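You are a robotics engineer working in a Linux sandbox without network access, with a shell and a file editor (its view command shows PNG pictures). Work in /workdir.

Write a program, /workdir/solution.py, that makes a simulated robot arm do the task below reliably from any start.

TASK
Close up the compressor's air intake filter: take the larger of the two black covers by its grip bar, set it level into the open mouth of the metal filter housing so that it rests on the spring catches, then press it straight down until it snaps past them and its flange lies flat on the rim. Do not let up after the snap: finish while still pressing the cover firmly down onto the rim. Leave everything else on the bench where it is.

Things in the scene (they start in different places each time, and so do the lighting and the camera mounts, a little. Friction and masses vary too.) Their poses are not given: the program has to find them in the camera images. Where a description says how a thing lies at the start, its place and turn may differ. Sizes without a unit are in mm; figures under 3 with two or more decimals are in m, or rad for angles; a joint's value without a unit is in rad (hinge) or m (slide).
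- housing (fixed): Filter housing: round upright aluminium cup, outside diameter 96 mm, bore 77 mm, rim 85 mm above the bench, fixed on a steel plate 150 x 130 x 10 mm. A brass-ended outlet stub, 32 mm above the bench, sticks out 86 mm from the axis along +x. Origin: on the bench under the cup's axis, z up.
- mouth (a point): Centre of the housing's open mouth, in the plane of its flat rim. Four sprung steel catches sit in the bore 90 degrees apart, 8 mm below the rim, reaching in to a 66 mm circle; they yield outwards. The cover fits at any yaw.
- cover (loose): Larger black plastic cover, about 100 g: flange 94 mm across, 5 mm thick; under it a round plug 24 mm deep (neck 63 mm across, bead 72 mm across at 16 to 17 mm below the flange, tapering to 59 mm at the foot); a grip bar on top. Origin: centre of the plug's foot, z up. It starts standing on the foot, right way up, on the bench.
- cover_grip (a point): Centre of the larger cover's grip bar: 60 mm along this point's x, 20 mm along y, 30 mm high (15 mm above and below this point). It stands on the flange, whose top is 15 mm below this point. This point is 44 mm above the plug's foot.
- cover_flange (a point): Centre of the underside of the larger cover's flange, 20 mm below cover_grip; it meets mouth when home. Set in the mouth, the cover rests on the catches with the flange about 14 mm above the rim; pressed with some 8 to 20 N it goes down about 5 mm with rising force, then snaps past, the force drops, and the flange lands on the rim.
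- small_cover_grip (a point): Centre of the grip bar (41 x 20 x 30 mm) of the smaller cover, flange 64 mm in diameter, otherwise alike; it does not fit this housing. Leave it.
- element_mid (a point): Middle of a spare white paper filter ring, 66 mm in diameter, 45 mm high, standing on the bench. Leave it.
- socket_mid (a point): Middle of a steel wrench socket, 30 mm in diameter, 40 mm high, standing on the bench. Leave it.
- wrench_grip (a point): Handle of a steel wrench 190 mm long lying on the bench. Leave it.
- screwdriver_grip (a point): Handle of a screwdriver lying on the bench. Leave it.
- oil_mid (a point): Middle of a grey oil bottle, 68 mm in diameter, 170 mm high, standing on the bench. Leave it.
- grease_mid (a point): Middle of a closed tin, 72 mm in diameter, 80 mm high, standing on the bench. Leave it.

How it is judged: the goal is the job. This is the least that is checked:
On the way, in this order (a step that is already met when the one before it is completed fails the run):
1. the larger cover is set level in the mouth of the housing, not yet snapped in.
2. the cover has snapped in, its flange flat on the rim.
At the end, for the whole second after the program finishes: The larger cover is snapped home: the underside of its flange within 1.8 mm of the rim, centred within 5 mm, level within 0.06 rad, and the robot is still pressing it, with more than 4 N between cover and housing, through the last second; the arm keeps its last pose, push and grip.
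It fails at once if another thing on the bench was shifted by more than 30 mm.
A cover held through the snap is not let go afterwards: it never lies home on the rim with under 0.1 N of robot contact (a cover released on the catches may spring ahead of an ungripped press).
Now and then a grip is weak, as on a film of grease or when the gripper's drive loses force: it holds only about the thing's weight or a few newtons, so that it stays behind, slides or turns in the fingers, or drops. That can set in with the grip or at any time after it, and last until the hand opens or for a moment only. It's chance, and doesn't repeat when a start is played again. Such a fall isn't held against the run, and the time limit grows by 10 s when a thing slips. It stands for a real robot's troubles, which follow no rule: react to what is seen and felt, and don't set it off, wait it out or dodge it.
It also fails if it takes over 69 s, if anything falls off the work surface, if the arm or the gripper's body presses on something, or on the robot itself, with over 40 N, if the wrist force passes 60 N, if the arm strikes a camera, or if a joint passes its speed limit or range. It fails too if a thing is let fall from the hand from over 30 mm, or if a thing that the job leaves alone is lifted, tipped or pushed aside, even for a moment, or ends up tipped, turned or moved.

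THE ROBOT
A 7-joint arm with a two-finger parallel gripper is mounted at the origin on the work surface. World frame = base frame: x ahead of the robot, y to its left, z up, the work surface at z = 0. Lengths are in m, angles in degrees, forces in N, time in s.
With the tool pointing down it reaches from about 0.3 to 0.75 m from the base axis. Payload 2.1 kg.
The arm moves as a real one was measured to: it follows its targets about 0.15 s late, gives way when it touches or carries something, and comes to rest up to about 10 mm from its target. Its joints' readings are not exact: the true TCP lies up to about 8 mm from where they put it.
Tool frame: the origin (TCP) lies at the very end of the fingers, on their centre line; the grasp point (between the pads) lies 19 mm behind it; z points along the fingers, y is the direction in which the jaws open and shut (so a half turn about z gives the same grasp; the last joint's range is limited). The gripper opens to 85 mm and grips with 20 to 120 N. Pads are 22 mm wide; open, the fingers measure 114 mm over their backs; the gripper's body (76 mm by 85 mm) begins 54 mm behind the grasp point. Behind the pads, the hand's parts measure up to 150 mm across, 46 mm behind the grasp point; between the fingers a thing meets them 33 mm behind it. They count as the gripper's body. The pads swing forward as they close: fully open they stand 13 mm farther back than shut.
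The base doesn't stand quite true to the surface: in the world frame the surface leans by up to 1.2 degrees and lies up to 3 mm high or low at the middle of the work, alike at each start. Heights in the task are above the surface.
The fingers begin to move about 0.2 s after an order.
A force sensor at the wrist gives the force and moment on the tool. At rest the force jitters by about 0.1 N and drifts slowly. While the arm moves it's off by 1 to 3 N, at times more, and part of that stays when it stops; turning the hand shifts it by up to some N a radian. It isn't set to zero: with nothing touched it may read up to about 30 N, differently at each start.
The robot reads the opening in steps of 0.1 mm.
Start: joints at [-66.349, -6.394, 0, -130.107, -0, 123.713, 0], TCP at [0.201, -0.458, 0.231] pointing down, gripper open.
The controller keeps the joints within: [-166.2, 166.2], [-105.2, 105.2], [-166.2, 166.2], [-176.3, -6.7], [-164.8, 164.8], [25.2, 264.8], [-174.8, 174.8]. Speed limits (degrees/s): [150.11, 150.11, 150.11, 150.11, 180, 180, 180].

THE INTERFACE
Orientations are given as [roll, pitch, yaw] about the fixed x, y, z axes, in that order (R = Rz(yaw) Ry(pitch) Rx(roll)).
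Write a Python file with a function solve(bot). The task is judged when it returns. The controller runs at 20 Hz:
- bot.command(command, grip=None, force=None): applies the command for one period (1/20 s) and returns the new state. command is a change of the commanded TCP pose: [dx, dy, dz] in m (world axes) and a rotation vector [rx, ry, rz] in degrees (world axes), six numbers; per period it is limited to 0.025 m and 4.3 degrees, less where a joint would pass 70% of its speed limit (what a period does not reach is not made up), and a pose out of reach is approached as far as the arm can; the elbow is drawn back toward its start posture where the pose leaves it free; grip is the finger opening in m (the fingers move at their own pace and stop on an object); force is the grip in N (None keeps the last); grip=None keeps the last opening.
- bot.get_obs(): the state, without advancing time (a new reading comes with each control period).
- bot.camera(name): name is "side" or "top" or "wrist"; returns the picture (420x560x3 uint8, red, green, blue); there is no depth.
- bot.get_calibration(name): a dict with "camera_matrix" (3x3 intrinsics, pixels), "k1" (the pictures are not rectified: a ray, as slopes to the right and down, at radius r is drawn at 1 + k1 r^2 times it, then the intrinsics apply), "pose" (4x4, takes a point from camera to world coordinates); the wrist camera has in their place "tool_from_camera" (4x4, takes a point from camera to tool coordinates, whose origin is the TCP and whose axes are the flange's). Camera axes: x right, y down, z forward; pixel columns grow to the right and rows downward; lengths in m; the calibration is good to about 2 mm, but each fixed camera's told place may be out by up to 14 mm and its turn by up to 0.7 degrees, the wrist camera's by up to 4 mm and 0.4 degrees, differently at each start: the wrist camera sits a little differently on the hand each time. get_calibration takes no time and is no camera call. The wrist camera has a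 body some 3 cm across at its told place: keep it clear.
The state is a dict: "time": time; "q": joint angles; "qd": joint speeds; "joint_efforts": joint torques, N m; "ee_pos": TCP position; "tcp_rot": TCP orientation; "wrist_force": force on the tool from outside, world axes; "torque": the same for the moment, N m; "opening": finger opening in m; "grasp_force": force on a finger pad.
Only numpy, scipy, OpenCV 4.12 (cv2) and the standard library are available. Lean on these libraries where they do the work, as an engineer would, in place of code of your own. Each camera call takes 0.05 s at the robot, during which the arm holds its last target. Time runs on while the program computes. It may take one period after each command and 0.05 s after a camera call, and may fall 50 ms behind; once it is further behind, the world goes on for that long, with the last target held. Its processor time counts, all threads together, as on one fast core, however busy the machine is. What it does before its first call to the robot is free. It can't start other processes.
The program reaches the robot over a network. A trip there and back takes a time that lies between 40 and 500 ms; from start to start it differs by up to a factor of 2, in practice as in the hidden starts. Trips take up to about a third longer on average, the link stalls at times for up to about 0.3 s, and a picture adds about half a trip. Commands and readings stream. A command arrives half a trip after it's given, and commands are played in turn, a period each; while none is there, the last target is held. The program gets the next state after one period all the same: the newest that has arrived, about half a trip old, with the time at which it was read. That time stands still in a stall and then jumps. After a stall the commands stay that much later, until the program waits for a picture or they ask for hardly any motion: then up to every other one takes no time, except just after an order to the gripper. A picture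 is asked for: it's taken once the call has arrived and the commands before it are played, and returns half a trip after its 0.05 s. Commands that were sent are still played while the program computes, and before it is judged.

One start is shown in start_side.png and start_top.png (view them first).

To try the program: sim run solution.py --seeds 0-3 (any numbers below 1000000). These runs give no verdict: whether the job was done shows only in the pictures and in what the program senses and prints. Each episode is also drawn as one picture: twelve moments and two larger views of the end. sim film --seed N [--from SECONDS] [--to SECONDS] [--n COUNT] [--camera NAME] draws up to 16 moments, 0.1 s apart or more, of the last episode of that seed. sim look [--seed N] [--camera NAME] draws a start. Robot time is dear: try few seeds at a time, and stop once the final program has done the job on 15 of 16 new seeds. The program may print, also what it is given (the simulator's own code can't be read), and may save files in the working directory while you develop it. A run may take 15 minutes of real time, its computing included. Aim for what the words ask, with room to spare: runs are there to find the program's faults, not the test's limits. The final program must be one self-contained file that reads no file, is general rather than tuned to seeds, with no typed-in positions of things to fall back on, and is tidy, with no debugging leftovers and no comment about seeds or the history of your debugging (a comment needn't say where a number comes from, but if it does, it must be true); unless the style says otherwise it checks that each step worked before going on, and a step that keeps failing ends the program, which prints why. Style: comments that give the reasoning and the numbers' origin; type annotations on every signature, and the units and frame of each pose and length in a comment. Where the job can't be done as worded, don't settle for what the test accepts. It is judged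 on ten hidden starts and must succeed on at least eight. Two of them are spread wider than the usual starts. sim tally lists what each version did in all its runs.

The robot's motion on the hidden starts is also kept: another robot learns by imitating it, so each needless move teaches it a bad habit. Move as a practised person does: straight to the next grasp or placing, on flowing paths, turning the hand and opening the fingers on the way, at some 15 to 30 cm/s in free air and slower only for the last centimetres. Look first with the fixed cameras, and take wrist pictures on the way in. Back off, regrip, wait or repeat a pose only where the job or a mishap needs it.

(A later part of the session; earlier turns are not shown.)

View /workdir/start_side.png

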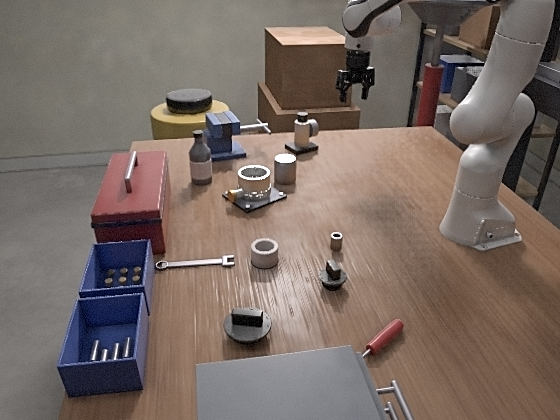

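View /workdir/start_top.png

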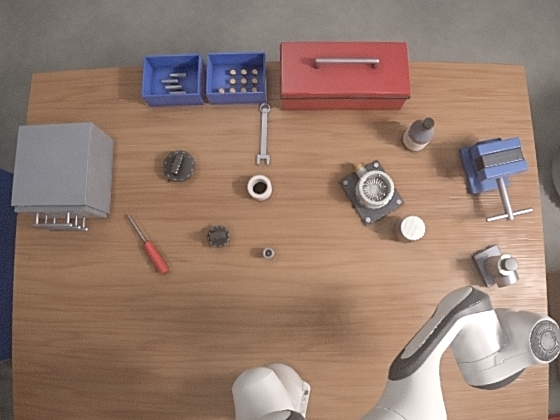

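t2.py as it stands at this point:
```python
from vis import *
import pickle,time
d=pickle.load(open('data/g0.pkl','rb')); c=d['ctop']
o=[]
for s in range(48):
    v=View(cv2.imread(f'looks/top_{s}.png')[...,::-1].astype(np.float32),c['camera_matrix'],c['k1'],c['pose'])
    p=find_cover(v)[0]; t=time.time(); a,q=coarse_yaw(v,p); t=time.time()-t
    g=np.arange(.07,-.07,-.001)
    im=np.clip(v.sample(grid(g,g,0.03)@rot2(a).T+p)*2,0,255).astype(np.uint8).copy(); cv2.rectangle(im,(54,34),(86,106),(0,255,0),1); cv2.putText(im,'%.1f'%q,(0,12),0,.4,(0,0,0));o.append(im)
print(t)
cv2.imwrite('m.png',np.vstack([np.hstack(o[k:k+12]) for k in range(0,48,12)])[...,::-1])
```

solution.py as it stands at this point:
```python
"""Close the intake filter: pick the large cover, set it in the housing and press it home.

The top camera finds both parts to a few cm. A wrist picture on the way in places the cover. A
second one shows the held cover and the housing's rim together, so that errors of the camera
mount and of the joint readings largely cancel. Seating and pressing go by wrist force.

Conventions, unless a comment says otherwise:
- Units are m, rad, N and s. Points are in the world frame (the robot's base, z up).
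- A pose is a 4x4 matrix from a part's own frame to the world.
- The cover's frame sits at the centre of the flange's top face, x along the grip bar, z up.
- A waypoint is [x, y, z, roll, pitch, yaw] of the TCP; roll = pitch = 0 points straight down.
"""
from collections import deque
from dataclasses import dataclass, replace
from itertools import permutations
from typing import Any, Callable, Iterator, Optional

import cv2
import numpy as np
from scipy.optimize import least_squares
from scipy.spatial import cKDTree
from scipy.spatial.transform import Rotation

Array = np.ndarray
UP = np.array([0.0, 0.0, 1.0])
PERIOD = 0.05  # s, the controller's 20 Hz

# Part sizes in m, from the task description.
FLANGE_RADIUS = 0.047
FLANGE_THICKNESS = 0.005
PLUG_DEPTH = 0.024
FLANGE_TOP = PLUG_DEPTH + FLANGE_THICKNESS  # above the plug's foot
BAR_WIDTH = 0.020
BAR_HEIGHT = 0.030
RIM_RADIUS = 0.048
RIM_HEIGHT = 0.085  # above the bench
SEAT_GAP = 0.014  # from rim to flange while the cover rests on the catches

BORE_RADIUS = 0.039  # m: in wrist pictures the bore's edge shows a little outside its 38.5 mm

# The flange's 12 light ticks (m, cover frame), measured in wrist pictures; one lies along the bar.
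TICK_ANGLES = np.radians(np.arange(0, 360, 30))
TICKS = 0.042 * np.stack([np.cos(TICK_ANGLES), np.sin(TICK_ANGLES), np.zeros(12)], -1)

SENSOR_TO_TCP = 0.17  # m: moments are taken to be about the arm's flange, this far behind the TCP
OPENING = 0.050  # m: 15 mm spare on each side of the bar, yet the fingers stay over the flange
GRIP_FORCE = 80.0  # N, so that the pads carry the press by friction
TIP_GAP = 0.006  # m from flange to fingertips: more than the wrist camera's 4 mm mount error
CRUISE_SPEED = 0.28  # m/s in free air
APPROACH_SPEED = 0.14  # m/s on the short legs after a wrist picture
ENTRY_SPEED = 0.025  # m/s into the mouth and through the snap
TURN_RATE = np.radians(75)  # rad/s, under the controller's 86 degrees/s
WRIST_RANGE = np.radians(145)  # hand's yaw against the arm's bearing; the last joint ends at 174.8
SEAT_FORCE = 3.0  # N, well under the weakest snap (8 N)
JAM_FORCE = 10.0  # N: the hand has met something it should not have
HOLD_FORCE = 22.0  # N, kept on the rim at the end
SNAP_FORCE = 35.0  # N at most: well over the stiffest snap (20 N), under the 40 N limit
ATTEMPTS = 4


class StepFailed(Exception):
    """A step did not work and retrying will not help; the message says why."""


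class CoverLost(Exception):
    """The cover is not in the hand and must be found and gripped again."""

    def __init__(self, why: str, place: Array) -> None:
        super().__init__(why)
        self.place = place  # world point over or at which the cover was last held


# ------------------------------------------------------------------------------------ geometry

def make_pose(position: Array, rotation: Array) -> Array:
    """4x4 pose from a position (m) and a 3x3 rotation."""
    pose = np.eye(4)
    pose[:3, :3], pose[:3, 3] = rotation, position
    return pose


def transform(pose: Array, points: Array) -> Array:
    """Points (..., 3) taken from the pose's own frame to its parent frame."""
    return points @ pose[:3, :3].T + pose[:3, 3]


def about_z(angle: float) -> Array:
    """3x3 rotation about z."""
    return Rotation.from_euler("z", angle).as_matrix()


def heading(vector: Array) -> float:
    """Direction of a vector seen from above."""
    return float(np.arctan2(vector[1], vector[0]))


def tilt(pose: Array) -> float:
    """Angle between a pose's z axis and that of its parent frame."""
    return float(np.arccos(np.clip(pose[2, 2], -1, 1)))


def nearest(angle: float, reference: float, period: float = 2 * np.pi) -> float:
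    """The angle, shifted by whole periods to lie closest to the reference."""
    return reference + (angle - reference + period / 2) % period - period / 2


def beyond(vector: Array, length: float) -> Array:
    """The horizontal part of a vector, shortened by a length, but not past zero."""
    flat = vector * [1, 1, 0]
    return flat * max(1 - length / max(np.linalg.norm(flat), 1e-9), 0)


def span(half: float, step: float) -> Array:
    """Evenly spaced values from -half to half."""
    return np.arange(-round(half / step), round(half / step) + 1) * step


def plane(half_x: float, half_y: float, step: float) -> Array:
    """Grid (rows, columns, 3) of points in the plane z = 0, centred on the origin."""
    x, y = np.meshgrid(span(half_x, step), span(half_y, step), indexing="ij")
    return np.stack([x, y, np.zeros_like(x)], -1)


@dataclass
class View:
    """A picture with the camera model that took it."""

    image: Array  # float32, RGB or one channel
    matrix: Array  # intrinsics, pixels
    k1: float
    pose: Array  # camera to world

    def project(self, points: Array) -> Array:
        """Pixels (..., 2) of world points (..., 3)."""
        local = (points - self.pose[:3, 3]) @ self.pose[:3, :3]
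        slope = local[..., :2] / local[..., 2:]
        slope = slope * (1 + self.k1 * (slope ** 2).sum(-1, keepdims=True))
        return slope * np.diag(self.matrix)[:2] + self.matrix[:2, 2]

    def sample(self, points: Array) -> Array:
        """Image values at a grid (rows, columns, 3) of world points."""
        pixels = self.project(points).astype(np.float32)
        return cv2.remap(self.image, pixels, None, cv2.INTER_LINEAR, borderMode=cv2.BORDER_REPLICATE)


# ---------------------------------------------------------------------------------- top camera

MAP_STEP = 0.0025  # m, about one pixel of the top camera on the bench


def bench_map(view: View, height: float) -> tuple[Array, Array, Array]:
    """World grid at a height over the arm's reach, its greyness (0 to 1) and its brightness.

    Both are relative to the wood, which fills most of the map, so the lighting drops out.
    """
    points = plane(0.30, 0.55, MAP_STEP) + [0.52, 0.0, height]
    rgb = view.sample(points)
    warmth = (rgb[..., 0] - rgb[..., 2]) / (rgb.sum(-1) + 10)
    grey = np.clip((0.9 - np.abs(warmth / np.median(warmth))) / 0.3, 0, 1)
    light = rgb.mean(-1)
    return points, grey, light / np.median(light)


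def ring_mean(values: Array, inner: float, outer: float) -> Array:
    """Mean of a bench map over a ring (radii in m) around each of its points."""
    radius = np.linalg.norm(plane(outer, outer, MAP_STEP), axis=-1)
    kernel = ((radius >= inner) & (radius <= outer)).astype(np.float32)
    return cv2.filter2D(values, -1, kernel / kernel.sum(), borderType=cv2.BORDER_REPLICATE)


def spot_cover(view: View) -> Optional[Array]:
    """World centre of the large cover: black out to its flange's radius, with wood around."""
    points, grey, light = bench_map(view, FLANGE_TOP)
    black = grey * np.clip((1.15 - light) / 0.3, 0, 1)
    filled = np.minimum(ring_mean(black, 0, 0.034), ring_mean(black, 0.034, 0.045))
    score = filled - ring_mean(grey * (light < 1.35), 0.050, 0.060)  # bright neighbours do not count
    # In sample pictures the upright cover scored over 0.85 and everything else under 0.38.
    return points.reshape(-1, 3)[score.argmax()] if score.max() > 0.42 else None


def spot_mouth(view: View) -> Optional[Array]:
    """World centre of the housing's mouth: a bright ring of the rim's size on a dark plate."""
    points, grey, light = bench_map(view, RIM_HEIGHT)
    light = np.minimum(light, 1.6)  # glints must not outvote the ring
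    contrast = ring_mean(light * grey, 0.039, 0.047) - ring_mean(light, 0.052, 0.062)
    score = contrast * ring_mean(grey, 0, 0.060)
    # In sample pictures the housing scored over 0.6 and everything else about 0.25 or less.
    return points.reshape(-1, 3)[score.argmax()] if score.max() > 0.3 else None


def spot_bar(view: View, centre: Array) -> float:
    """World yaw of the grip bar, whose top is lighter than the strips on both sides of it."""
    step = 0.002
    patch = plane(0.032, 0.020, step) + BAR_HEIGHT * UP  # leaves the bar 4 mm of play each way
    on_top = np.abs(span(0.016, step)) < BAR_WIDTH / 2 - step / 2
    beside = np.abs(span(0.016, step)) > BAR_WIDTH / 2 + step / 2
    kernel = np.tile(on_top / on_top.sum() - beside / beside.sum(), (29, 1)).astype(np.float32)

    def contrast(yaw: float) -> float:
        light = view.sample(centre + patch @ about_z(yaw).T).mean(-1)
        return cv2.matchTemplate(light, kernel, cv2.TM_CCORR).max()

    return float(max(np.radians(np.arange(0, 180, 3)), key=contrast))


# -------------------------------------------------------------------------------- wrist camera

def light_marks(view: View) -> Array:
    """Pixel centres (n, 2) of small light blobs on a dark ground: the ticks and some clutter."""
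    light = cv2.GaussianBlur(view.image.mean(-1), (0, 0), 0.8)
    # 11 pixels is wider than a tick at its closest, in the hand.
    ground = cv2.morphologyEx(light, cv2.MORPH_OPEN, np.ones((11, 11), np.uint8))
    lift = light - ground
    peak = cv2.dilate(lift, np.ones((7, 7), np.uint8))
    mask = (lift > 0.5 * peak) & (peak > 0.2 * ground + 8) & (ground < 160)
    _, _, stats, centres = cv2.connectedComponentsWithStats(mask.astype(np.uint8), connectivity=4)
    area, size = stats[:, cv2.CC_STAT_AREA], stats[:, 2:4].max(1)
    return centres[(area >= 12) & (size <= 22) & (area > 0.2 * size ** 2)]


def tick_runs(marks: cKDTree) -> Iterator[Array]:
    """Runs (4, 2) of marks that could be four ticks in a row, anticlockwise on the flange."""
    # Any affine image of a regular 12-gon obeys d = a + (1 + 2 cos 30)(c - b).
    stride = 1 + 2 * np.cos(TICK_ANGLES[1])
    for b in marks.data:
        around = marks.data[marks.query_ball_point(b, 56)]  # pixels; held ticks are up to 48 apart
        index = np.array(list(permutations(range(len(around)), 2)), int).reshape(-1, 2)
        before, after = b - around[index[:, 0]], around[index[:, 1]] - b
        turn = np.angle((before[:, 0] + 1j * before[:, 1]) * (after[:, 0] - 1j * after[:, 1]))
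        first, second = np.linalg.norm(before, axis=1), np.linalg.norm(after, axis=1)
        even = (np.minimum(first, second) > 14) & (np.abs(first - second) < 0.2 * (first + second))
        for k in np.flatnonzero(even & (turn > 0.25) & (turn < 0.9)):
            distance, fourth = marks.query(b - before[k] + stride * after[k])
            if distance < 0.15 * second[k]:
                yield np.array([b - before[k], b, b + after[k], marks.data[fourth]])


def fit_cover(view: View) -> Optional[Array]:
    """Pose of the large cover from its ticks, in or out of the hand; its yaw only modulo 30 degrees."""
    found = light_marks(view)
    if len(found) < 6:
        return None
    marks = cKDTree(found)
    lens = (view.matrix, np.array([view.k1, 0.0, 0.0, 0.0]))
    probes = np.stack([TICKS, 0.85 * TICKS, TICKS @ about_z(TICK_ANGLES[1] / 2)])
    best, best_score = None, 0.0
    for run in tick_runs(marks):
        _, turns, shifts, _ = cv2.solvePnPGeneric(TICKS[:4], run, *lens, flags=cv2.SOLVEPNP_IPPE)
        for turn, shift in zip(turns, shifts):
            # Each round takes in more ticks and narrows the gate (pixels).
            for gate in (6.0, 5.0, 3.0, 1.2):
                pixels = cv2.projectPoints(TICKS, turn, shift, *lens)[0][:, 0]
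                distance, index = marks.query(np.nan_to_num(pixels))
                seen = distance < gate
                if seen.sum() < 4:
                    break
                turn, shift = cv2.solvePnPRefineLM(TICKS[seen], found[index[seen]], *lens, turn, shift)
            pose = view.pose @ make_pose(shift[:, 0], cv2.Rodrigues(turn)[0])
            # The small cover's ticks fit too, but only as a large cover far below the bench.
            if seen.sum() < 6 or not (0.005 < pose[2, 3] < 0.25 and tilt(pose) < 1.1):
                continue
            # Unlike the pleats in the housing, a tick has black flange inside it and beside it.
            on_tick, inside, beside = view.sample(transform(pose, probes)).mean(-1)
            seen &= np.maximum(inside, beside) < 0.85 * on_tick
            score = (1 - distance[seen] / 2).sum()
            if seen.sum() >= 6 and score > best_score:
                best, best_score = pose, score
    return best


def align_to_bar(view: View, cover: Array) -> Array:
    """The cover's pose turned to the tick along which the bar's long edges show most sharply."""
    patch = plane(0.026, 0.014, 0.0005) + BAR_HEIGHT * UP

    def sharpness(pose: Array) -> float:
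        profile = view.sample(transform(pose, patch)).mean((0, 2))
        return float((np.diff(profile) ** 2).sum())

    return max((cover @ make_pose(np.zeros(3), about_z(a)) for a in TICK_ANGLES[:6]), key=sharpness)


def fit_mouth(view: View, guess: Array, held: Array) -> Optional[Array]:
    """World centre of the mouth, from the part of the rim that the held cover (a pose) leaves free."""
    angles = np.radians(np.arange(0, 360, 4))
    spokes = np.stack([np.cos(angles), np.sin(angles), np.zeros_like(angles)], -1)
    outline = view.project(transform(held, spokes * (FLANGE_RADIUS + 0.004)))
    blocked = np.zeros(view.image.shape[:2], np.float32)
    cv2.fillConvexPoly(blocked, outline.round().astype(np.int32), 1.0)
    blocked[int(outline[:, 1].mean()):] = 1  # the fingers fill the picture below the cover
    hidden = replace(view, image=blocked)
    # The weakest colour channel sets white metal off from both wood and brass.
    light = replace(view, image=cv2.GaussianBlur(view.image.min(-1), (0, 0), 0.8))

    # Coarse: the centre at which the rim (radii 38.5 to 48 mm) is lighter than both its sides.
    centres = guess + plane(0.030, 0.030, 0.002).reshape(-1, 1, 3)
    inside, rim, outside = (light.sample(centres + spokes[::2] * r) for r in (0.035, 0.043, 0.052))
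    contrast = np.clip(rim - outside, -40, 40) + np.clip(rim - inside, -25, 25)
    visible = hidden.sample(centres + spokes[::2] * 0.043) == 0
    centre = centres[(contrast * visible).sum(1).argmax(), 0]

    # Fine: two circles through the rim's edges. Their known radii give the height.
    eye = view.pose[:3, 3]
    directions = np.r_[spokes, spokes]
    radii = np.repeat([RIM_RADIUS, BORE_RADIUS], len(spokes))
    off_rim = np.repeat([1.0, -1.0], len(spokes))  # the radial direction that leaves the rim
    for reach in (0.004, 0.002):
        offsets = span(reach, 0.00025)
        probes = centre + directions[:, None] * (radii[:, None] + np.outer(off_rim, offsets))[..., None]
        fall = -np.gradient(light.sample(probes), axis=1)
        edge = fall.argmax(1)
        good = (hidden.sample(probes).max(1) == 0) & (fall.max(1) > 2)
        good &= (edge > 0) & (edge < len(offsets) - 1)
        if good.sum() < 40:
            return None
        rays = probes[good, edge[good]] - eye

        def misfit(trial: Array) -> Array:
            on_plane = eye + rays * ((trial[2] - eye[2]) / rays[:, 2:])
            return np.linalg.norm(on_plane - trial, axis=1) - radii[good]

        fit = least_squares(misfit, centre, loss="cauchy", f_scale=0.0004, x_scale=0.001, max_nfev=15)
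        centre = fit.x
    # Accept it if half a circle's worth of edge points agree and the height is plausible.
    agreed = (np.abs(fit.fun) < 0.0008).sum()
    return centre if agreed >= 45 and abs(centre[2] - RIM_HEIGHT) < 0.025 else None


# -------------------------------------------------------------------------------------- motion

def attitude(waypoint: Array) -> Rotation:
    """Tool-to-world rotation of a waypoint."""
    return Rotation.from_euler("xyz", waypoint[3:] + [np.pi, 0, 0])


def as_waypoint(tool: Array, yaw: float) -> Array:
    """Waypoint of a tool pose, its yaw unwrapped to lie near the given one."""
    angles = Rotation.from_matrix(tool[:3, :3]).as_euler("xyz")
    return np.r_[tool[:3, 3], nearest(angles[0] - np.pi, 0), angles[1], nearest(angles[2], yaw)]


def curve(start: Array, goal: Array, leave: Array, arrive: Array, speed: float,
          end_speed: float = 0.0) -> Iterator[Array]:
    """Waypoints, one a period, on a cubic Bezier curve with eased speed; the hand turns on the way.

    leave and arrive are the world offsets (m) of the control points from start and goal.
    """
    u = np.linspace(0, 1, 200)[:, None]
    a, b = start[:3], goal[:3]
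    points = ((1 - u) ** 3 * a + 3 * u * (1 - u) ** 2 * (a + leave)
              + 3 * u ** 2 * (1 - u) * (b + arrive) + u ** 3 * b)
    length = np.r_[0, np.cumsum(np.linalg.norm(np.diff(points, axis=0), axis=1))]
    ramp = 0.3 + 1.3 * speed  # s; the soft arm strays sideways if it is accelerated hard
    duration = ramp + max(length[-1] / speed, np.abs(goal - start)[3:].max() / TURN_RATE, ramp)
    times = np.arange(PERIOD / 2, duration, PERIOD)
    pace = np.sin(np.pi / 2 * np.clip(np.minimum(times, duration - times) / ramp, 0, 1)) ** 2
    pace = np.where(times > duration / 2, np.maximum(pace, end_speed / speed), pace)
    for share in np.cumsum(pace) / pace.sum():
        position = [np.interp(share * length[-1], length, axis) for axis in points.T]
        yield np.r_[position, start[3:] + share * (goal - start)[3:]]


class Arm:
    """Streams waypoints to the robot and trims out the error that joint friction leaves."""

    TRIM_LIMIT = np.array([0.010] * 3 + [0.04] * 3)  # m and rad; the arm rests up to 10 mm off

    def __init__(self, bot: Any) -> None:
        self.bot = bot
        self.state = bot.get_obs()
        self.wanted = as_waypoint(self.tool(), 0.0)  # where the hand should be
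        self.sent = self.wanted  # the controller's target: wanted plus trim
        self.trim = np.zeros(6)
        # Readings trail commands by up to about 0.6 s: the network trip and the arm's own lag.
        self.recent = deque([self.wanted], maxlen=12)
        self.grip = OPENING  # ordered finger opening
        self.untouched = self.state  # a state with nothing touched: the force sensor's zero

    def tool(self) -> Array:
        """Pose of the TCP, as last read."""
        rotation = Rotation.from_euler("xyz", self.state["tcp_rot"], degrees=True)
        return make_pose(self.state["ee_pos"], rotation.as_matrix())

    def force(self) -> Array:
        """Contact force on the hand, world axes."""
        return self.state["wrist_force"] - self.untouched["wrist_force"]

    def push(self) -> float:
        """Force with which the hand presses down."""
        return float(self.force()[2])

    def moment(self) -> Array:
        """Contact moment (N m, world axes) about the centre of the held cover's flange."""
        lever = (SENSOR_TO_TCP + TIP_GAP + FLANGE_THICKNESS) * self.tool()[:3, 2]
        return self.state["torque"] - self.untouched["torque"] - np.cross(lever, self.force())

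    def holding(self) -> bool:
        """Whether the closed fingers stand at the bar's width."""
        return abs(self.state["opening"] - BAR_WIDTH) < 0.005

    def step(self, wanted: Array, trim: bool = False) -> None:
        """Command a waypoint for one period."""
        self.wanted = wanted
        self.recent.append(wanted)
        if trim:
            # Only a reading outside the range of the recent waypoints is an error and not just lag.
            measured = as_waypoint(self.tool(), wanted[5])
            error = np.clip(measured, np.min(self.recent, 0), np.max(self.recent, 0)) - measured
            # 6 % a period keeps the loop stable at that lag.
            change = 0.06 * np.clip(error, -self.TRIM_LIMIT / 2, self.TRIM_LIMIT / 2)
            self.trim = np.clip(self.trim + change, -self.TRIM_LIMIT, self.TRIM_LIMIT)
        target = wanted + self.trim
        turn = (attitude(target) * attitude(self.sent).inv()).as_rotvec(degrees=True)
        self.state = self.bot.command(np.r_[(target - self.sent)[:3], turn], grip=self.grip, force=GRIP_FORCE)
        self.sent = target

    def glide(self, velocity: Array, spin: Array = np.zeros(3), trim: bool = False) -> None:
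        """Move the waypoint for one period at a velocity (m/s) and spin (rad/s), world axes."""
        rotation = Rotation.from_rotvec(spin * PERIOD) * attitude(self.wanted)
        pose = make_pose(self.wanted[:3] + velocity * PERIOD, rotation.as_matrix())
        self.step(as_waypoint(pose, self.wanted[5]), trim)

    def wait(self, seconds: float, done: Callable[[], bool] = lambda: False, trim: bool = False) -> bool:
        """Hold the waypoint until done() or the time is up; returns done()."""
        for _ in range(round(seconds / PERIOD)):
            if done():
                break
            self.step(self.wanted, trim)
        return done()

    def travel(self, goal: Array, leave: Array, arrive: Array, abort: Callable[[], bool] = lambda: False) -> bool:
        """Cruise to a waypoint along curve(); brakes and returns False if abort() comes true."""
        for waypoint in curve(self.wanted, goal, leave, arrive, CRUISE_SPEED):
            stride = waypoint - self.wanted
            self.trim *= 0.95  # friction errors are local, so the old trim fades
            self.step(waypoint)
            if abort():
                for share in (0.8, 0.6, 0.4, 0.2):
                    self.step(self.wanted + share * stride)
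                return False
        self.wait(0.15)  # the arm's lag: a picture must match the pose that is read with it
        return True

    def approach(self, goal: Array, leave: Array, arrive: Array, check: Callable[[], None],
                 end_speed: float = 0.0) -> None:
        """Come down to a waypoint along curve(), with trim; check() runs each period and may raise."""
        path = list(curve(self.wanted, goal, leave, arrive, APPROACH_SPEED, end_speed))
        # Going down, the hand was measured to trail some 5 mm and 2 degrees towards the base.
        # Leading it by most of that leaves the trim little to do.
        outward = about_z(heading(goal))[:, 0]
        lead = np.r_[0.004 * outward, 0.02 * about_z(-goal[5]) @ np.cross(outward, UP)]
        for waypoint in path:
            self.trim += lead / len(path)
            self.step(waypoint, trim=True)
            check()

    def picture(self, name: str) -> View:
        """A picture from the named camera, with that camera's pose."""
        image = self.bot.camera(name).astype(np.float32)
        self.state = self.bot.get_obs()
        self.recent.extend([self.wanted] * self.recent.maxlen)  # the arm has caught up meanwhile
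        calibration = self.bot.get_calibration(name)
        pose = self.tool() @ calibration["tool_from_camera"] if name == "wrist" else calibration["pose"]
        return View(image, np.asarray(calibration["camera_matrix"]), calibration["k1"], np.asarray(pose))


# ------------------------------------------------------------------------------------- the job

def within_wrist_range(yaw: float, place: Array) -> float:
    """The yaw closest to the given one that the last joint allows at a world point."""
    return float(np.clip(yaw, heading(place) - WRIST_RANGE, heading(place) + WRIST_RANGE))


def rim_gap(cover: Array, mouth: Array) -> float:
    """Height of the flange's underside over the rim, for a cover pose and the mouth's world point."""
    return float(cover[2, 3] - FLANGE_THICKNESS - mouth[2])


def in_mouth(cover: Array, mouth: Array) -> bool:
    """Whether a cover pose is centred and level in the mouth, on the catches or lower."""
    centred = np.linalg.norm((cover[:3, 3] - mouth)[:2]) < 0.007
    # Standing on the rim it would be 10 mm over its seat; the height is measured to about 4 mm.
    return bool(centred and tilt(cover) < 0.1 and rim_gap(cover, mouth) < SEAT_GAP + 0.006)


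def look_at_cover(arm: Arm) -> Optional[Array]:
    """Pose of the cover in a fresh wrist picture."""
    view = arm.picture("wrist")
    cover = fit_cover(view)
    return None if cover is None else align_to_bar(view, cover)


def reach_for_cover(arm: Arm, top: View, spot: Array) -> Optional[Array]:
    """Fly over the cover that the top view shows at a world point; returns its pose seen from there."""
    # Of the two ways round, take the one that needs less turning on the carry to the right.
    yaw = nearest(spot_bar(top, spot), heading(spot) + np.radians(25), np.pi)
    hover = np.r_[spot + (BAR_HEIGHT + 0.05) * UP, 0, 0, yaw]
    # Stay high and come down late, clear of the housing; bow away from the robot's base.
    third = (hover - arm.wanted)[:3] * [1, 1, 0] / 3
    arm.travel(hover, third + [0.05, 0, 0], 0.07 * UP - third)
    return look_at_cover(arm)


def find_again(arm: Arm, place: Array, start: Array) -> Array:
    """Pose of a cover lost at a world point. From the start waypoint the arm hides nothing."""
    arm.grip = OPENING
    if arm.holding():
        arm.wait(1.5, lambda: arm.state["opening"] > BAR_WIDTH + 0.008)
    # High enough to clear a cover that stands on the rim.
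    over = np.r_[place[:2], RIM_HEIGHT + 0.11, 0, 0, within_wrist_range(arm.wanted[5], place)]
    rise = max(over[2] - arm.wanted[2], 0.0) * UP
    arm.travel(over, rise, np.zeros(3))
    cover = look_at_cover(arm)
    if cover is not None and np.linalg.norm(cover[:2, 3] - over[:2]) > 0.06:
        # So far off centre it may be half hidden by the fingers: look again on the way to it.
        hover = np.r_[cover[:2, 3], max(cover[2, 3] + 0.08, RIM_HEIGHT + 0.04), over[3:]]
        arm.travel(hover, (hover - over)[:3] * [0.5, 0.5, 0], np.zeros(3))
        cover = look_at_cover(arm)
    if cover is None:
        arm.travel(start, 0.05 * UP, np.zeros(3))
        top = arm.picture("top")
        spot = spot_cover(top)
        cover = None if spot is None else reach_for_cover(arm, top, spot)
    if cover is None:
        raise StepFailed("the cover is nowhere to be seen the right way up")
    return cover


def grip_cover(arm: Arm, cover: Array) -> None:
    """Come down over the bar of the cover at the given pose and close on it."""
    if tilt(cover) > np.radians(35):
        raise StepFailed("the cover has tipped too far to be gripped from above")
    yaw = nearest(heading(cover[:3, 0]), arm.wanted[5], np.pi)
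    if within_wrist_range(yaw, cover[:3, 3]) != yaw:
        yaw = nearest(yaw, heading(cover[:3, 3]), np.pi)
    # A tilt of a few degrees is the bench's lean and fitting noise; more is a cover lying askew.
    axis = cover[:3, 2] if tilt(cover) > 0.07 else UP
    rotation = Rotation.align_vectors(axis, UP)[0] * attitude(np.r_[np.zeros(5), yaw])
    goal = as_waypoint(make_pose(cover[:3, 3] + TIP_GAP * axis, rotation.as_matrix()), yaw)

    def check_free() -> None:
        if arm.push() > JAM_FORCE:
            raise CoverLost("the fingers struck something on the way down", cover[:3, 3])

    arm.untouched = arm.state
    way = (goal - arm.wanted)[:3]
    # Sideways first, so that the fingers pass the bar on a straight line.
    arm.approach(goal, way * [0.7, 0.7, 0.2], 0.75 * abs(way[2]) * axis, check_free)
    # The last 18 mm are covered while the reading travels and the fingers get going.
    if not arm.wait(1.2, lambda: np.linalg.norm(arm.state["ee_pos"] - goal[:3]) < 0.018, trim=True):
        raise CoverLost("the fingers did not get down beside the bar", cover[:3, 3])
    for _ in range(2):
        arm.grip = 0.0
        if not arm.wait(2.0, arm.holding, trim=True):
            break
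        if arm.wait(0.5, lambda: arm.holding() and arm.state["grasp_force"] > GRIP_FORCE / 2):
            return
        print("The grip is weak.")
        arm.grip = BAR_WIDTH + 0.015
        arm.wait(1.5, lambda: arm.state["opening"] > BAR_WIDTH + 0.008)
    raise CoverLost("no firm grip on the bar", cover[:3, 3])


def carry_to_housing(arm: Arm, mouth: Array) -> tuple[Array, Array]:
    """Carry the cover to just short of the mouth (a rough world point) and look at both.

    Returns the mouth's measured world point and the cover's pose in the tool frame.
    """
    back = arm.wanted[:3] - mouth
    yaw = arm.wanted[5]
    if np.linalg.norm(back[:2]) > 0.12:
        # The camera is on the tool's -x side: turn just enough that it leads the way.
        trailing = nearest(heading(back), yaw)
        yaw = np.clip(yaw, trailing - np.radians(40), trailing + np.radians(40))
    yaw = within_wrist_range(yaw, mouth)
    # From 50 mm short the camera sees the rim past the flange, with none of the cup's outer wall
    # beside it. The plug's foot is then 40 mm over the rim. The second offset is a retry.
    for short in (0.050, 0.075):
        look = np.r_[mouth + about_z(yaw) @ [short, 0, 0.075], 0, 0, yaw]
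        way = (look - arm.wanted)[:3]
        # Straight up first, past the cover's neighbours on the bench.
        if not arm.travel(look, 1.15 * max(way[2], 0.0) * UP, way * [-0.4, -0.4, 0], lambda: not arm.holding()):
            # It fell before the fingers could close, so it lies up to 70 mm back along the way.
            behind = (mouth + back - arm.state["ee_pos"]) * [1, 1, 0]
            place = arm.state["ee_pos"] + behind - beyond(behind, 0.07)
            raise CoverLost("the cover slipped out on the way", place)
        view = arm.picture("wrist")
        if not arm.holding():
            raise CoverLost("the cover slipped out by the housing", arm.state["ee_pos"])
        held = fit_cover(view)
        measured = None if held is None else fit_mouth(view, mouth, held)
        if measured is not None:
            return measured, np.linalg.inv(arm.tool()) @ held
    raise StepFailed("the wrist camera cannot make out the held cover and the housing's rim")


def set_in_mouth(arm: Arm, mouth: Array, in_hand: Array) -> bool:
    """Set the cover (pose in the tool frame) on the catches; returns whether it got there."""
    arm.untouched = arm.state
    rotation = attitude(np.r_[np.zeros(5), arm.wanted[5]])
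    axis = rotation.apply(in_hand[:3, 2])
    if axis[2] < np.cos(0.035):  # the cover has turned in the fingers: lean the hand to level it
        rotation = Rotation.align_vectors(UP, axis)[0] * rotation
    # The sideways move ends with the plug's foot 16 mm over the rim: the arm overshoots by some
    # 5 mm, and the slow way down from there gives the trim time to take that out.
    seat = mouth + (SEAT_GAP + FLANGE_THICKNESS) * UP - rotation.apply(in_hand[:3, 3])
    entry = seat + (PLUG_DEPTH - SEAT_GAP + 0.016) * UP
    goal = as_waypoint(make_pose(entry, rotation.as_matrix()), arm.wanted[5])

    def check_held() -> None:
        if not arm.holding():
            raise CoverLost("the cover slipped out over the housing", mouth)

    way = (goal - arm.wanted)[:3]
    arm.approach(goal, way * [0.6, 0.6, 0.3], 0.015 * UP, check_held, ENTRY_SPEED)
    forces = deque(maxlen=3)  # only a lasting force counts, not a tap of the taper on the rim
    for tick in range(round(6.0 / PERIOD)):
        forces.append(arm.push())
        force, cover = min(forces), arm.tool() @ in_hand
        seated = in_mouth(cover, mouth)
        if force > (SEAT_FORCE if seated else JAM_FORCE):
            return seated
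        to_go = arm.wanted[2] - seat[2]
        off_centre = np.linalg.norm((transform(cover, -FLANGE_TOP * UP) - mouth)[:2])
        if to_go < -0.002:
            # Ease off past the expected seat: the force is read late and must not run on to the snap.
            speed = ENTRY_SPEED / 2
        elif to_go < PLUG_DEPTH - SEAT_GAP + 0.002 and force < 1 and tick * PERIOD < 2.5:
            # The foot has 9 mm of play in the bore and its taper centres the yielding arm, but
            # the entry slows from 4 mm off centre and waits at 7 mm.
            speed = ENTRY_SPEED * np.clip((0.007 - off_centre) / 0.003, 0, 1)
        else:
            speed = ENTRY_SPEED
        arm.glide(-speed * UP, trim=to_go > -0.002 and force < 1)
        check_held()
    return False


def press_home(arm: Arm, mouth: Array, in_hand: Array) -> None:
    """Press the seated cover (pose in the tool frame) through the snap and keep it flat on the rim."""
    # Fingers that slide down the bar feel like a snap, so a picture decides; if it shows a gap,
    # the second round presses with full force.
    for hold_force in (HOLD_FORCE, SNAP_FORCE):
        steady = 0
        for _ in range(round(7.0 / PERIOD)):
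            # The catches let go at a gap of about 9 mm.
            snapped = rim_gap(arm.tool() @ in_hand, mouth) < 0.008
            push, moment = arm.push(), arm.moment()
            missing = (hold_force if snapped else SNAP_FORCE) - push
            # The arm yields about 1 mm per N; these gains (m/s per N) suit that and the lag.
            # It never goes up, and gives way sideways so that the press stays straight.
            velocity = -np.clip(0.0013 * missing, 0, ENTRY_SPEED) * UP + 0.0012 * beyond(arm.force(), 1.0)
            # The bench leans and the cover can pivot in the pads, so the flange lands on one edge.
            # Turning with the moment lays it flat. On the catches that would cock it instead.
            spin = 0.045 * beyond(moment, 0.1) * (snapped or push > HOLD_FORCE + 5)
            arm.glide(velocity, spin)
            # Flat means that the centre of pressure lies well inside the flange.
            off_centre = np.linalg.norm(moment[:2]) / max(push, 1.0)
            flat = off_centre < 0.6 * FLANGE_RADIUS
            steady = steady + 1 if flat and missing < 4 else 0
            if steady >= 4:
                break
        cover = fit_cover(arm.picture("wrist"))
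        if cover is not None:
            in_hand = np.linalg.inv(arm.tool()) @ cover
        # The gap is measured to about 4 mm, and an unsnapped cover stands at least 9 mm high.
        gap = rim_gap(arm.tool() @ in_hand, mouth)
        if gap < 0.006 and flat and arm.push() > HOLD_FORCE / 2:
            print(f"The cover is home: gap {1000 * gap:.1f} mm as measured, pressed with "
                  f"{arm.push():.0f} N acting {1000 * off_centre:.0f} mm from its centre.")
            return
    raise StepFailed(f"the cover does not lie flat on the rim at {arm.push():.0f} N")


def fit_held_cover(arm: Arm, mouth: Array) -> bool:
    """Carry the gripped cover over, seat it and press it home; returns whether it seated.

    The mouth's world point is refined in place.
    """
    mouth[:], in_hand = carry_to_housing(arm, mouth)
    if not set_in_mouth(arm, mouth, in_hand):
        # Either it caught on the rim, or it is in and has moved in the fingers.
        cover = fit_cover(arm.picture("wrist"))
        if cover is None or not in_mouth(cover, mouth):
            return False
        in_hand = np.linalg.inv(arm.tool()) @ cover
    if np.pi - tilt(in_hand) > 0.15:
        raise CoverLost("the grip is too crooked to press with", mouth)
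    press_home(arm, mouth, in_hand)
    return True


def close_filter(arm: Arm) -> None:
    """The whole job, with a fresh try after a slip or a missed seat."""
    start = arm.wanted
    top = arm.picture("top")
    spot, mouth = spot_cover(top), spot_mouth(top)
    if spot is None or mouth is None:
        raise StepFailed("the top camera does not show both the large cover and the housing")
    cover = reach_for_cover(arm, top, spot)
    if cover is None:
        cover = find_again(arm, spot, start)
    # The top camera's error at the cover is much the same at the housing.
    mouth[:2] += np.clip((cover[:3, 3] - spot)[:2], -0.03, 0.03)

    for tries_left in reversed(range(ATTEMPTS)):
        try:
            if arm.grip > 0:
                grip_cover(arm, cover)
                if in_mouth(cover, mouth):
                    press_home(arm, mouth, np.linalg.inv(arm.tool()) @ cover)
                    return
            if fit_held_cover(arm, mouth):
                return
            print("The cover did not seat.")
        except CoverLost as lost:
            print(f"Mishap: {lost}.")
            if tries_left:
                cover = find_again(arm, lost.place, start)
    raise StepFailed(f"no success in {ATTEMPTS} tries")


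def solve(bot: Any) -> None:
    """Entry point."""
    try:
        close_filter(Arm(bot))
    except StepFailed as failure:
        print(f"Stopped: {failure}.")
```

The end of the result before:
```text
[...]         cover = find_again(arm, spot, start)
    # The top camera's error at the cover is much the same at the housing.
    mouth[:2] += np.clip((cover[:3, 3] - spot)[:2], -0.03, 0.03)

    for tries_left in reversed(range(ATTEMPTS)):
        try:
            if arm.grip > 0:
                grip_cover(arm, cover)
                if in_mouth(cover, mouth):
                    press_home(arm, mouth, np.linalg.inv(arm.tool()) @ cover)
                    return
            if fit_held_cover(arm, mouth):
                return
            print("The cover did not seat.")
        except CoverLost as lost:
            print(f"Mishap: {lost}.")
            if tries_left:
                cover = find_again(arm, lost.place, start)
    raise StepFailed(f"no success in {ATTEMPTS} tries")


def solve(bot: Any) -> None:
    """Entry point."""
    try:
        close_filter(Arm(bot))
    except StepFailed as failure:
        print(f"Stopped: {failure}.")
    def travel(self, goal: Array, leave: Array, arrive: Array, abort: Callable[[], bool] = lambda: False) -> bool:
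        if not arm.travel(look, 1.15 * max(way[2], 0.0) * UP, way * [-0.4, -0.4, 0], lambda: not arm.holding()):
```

```bash
cd /workdir; python3 - <<'E'
s=open('solution.py').read()
def rep(a,b):
    global s
    assert s.count(a)==1,a
    s=s.replace(a,b)
rep("arrive: Array, abort: Callable","arrive: Array,\n               abort: Callable")
rep("        if not arm.travel(look, 1.15 * max(way[2], 0.0) * UP, way","        lift = 1.15 * max(way[2], 0.0) * UP\n        if not arm.travel(look, lift, way")
rep("def fit_held_cover","def install_held_cover"); rep("if fit_held_cover","if install_held_cover")
rep("Part sizes in m, from the task description.","Part sizes in m, from the task description.")
open('solution.py','w').write(s)
E
sim run solution.py --seeds 100-103 | grep -v drawn; sim run solution.py --seeds 104-107 | grep -v drawn
```

```text
seed 100: ran (17.68 s, 0.34 s of it while the program computed)
  peaks (forces smoothed over 0.04 s; joint_speed as a share of its limit): {'wrist_N': 23.46, 'joint_speed': 0.25}
  printed:
    The cover is home: gap 0.4 mm as measured, pressed with 23 N acting 18 mm from its centre.
seed 101: ran (15.39 s, 0.28 s of it while the program computed)
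  peaks (forces smoothed over 0.04 s; joint_speed as a share of its limit): {'wrist_N': 28.78, 'joint_speed': 0.27}
  printed:
    The cover is home: gap -2.6 mm as measured, pressed with 29 N acting 26 mm from its centre.
seed 102: ran (17.7 s, 0.43 s of it while the program computed)
  peaks (forces smoothed over 0.04 s; joint_speed as a share of its limit): {'wrist_N': 27.75, 'joint_speed': 0.54}
  printed:
    The cover is home: gap 0.3 mm as measured, pressed with 27 N acting 20 mm from its centre.
seed 103: ran (17.3 s, 0.23 s of it while the program computed)
  peaks (forces smoothed over 0.04 s; joint_speed as a share of its limit): {'wrist_N': 22.22, 'joint_speed': 0.4}
  printed:
    The cover is home: gap -0.4 mm as measured, pressed with 23 N acting 24 mm from its centre.
4 run
seed 104: ran (15.76 s, 0.17 s of it while the program computed)
  peaks (forces smoothed over 0.04 s; joint_speed as a share of its limit): {'wrist_N': 26.11, 'joint_speed': 0.23}
  printed:
    The cover is home: gap -0.7 mm as measured, pressed with 24 N acting 22 mm from its centre.
seed 105: ran (18.12 s, 0.24 s of it while the program computed)
  peaks (forces smoothed over 0.04 s; joint_speed as a share of its limit): {'wrist_N': 29.93, 'joint_speed': 0.3}
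  printed:
    The cover is home: gap 0.4 mm as measured, pressed with 27 N acting 18 mm from its centre.
seed 106: ran (23.36 s, 0.26 s of it while the program computed)
  peaks (forces smoothed over 0.04 s; joint_speed as a share of its limit): {'wrist_N': 32.01, 'joint_speed': 0.49}
  printed:
    Mishap: the cover slipped out on the way.
    The cover is home: gap 0.8 mm as measured, pressed with 24 N acting 14 mm from its centre.
seed 107: ran (16.54 s, 0.25 s of it while the program computed)
  peaks (forces smoothed over 0.04 s; joint_speed as a share of its limit): {'wrist_N': 28.54, 'joint_speed': 0.27}
  printed:
    The cover is home: gap -1.4 mm as measured, pressed with 27 N acting 16 mm from its centre.
4 run
```

```bash
cd /workdir; sim run solution.py --seeds 108-111 | grep -v drawn; sim run solution.py --seeds 112-115 | grep -v drawn; cp pics/film_*_106.png f106.png; ls pics | grep -E "_1[01][0-9]"
```

View /workdir/f106.png

```text
seed 108: ran (17.23 s, 0.23 s of it while the program computed)
  peaks (forces smoothed over 0.04 s; joint_speed as a share of its limit): {'wrist_N': 24.77, 'joint_speed': 0.23}
  printed:
    The cover is home: gap -1.0 mm as measured, pressed with 25 N acting 20 mm from its centre.
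seed 109: ran (23.19 s, 0.38 s of it while the program computed)
  peaks (forces smoothed over 0.04 s; joint_speed as a share of its limit): {'wrist_N': 22.06, 'joint_speed': 0.25}
  printed:
    Mishap: the cover slipped out on the way.
    The cover is home: gap -0.5 mm as measured, pressed with 23 N acting 22 mm from its centre.
seed 110: ran (15.2 s, 0.25 s of it while the program computed)
  peaks (forces smoothed over 0.04 s; joint_speed as a share of its limit): {'wrist_N': 27.01, 'joint_speed': 0.34}
  printed:
    The cover is home: gap 0.0 mm as measured, pressed with 27 N acting 26 mm from its centre.
seed 111: ran (15.17 s, 0.23 s of it while the program computed)
  peaks (forces smoothed over 0.04 s; joint_speed as a share of its limit): {'wrist_N': 27.59, 'joint_speed': 0.22}
  printed:
    The cover is home: gap -0.6 mm as measured, pressed with 28 N acting 23 mm from its centre.
4 run
seed 112: ran (16.34 s, 0.23 s of it while the program computed)
  peaks (forces smoothed over 0.04 s; joint_speed as a share of its limit): {'wrist_N': 29.5, 'joint_speed': 0.25}
  printed:
    The cover is home: gap -0.9 mm as measured, pressed with 22 N acting 14 mm from its centre.
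seed 113: ran (18.63 s, 0.24 s of it while the program computed)
  peaks (forces smoothed over 0.04 s; joint_speed as a share of its limit): {'wrist_N': 28.64, 'joint_speed': 0.36}
  printed:
    The cover is home: gap -1.3 mm as measured, pressed with 26 N acting 27 mm from its centre.
seed 114: ran (16.87 s, 0.16 s of it while the program computed)
  peaks (forces smoothed over 0.04 s; joint_speed as a share of its limit): {'wrist_N': 28.32, 'joint_speed': 0.4}
  printed:
    The cover is home: gap 0.3 mm as measured, pressed with 23 N acting 14 mm from its centre.
seed 115: ran (14.82 s, 0.28 s of it while the program computed)
  peaks (forces smoothed over 0.04 s; joint_speed as a share of its limit): {'wrist_N': 24.98, 'joint_speed': 0.35}
  printed:
    The cover is home: gap -1.7 mm as measured, pressed with 23 N acting 24 mm from its centre.
4 run
film_29_100.png
film_29_101.png
film_29_102.png
film_29_103.png
film_33_104.png
film_33_105.png
film_33_106.png
film_33_107.png
film_37_108.png
film_37_109.png
film_37_110.png
film_37_111.png
film_41_112.png
film_41_113.png
film_41_114.png
film_41_115.png
```

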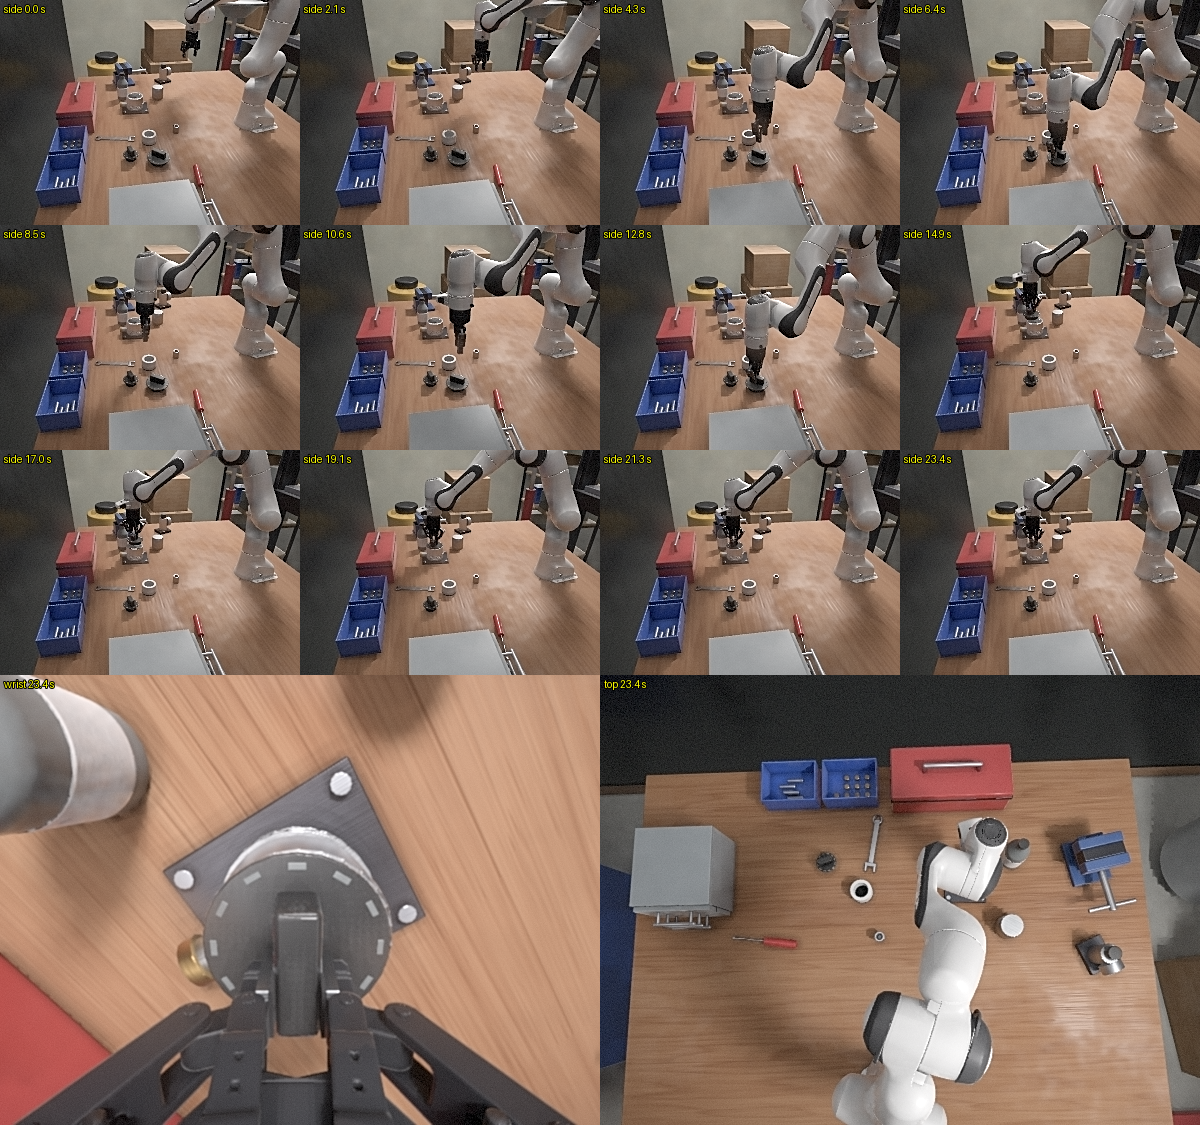

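```bash
cd /workdir; for s in $(seq 100 115); do p=$(sim look --seed $s --camera top | sed 's/picture: //'); mv $p looks/top_$s.png; done; python3 -c "
import cv2,glob,numpy as np
R=[]
for s in range(100,116):
    f=cv2.imread(glob.glob(f'pics/film_*_{s}.png')[0]); e=cv2.resize(f[675:,600:],(560,420),interpolation=cv2.INTER_AREA); a=cv2.imread(f'looks/top_{s}.png')
    g=lambda i:(lambda x:x/np.median(x))(cv2.GaussianBlur(i.mean(-1),(0,0),.8))*110
    A,E=g(a),g(e); o=np.clip(np.dstack([E,E,A]),0,255).astype(np.uint8)[85:300,80:480]; o=cv2.resize(o,None,fx=1.25,fy=1.25); cv2.putText(o,str(s),(3,15),0,.5,(0,255,255)); R.append(o)
cv2.imwrite('m.png',np.vstack([np.hstack(R[i:i+4]) for i in range(0,16,4)]))"; sim film --seed 109 --from 6 --to 12 --n 9; sim tally | tail -20
```

View /workdir/m.png

```text
picture: /workdir/pics/part_1_109.png
versions 1-2: 4 runs
version 3, dev.py: 1 runs, on seeds 0; peak wrist force 24 N, highest fall 0 mm, largest shift of a thing to be left alone 0 mm
version 4, dev.py: 4 runs, on seeds 1-4; peak wrist force 30 N, highest fall 0 mm, largest shift of a thing to be left alone 0 mm
version 5, dev.py: 4 runs, on seeds 5-8; peak wrist force 31 N, highest fall 0 mm, largest shift of a thing to be left alone 0 mm
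version 6, dev.py: 3 runs, on seeds 5-7; peak wrist force 30 N, highest fall 0 mm, largest shift of a thing to be left alone 0 mm
version 7, d1.py: 1 runs, on seeds 9; peak wrist force 28 N, highest fall 0 mm, largest shift of a thing to be left alone 0 mm
version 8, d2.py: 1 runs, on seeds 10; peak wrist force 8 N, highest fall 37 mm, largest shift of a thing to be left alone 2 mm
version 9, d3.py: 1 runs, on seeds 11; peak wrist force 30 N, highest fall 9 mm, largest shift of a thing to be left alone 0 mm
version 10, d2.py: 1 runs, on seeds 10; peak wrist force 8 N, highest fall 37 mm, largest shift of a thing to be left alone 1 mm
version 11, d2.py: 1 runs, on seeds 12; peak wrist force 22 N, highest fall 74 mm, largest shift of a thing to be left alone 2 mm
version 12, d3.py: 1 runs, on seeds 13; peak wrist force 24 N, highest fall 20 mm, largest shift of a thing to be left alone 0 mm
version 13, dev.py: 3 runs, on seeds 14-16; peak wrist force 27 N, highest fall 0 mm, largest shift of a thing to be left alone 0 mm
version 14, solution.py as it stands: 16 runs, on seeds 100-115; peak wrist force 32 N, highest fall 0 mm, largest shift of a thing to be left alone 0 mm
```

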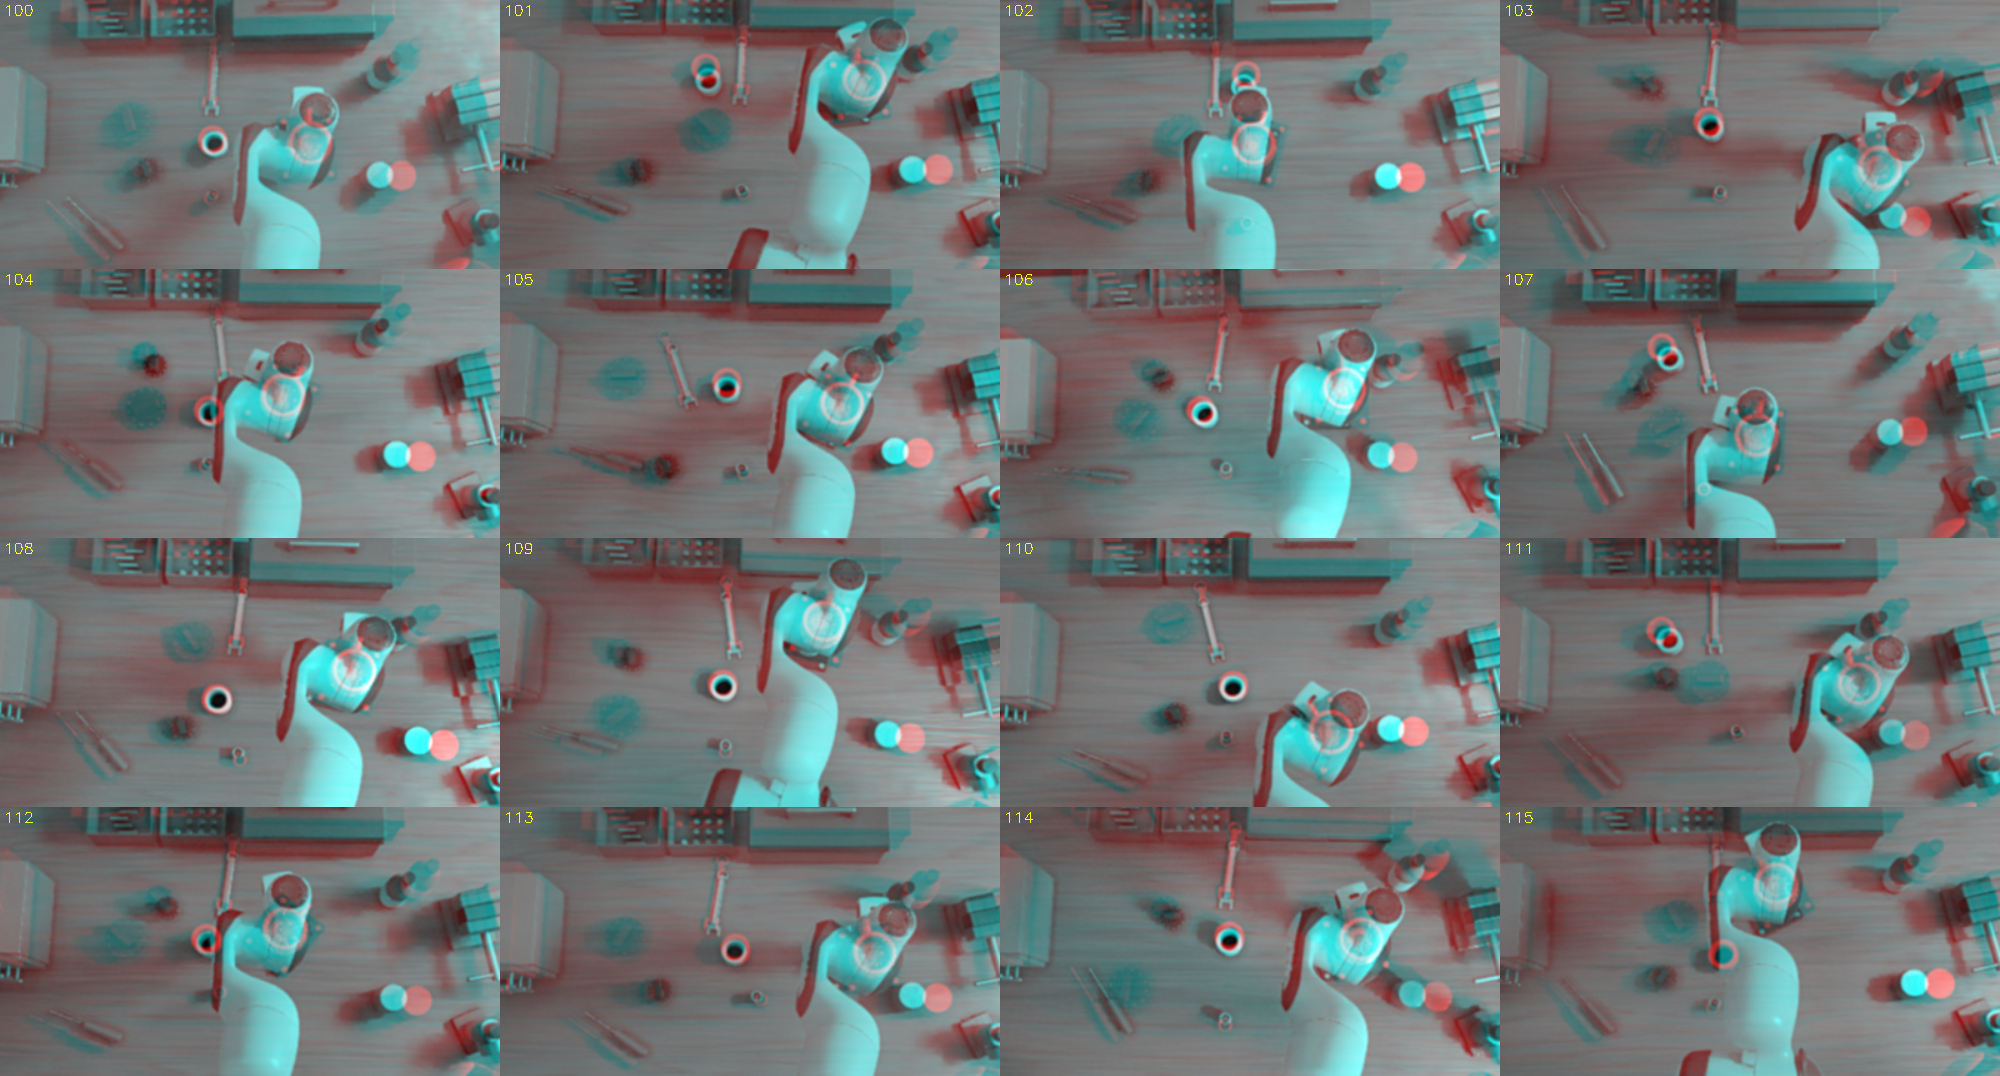

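```bash
cd /workdir; mkdir -p scratch; for f in *.py m.png f106.png data looks; do [ "$f" = solution.py ] || mv $f scratch/; done; rm -rf __pycache__; ls; grep -n "^import\|^from\|open(" solution.py; sim tally | tail -1
```

```text
pics
scratch
solution.py
start_side.png
start_top.png
13:from collections import deque
14:from dataclasses import dataclass, replace
15:from itertools import permutations
16:from typing import Any, Callable, Iterator, Optional
18:import cv2
19:import numpy as np
20:from scipy.optimize import least_squares
21:from scipy.spatial import cKDTree
22:from scipy.spatial.transform import Rotation
version 14, solution.py as it stands: 16 runs, on seeds 100-115; peak wrist force 32 N, highest fall 0 mm, largest shift of a thing to be left alone 0 mm
```

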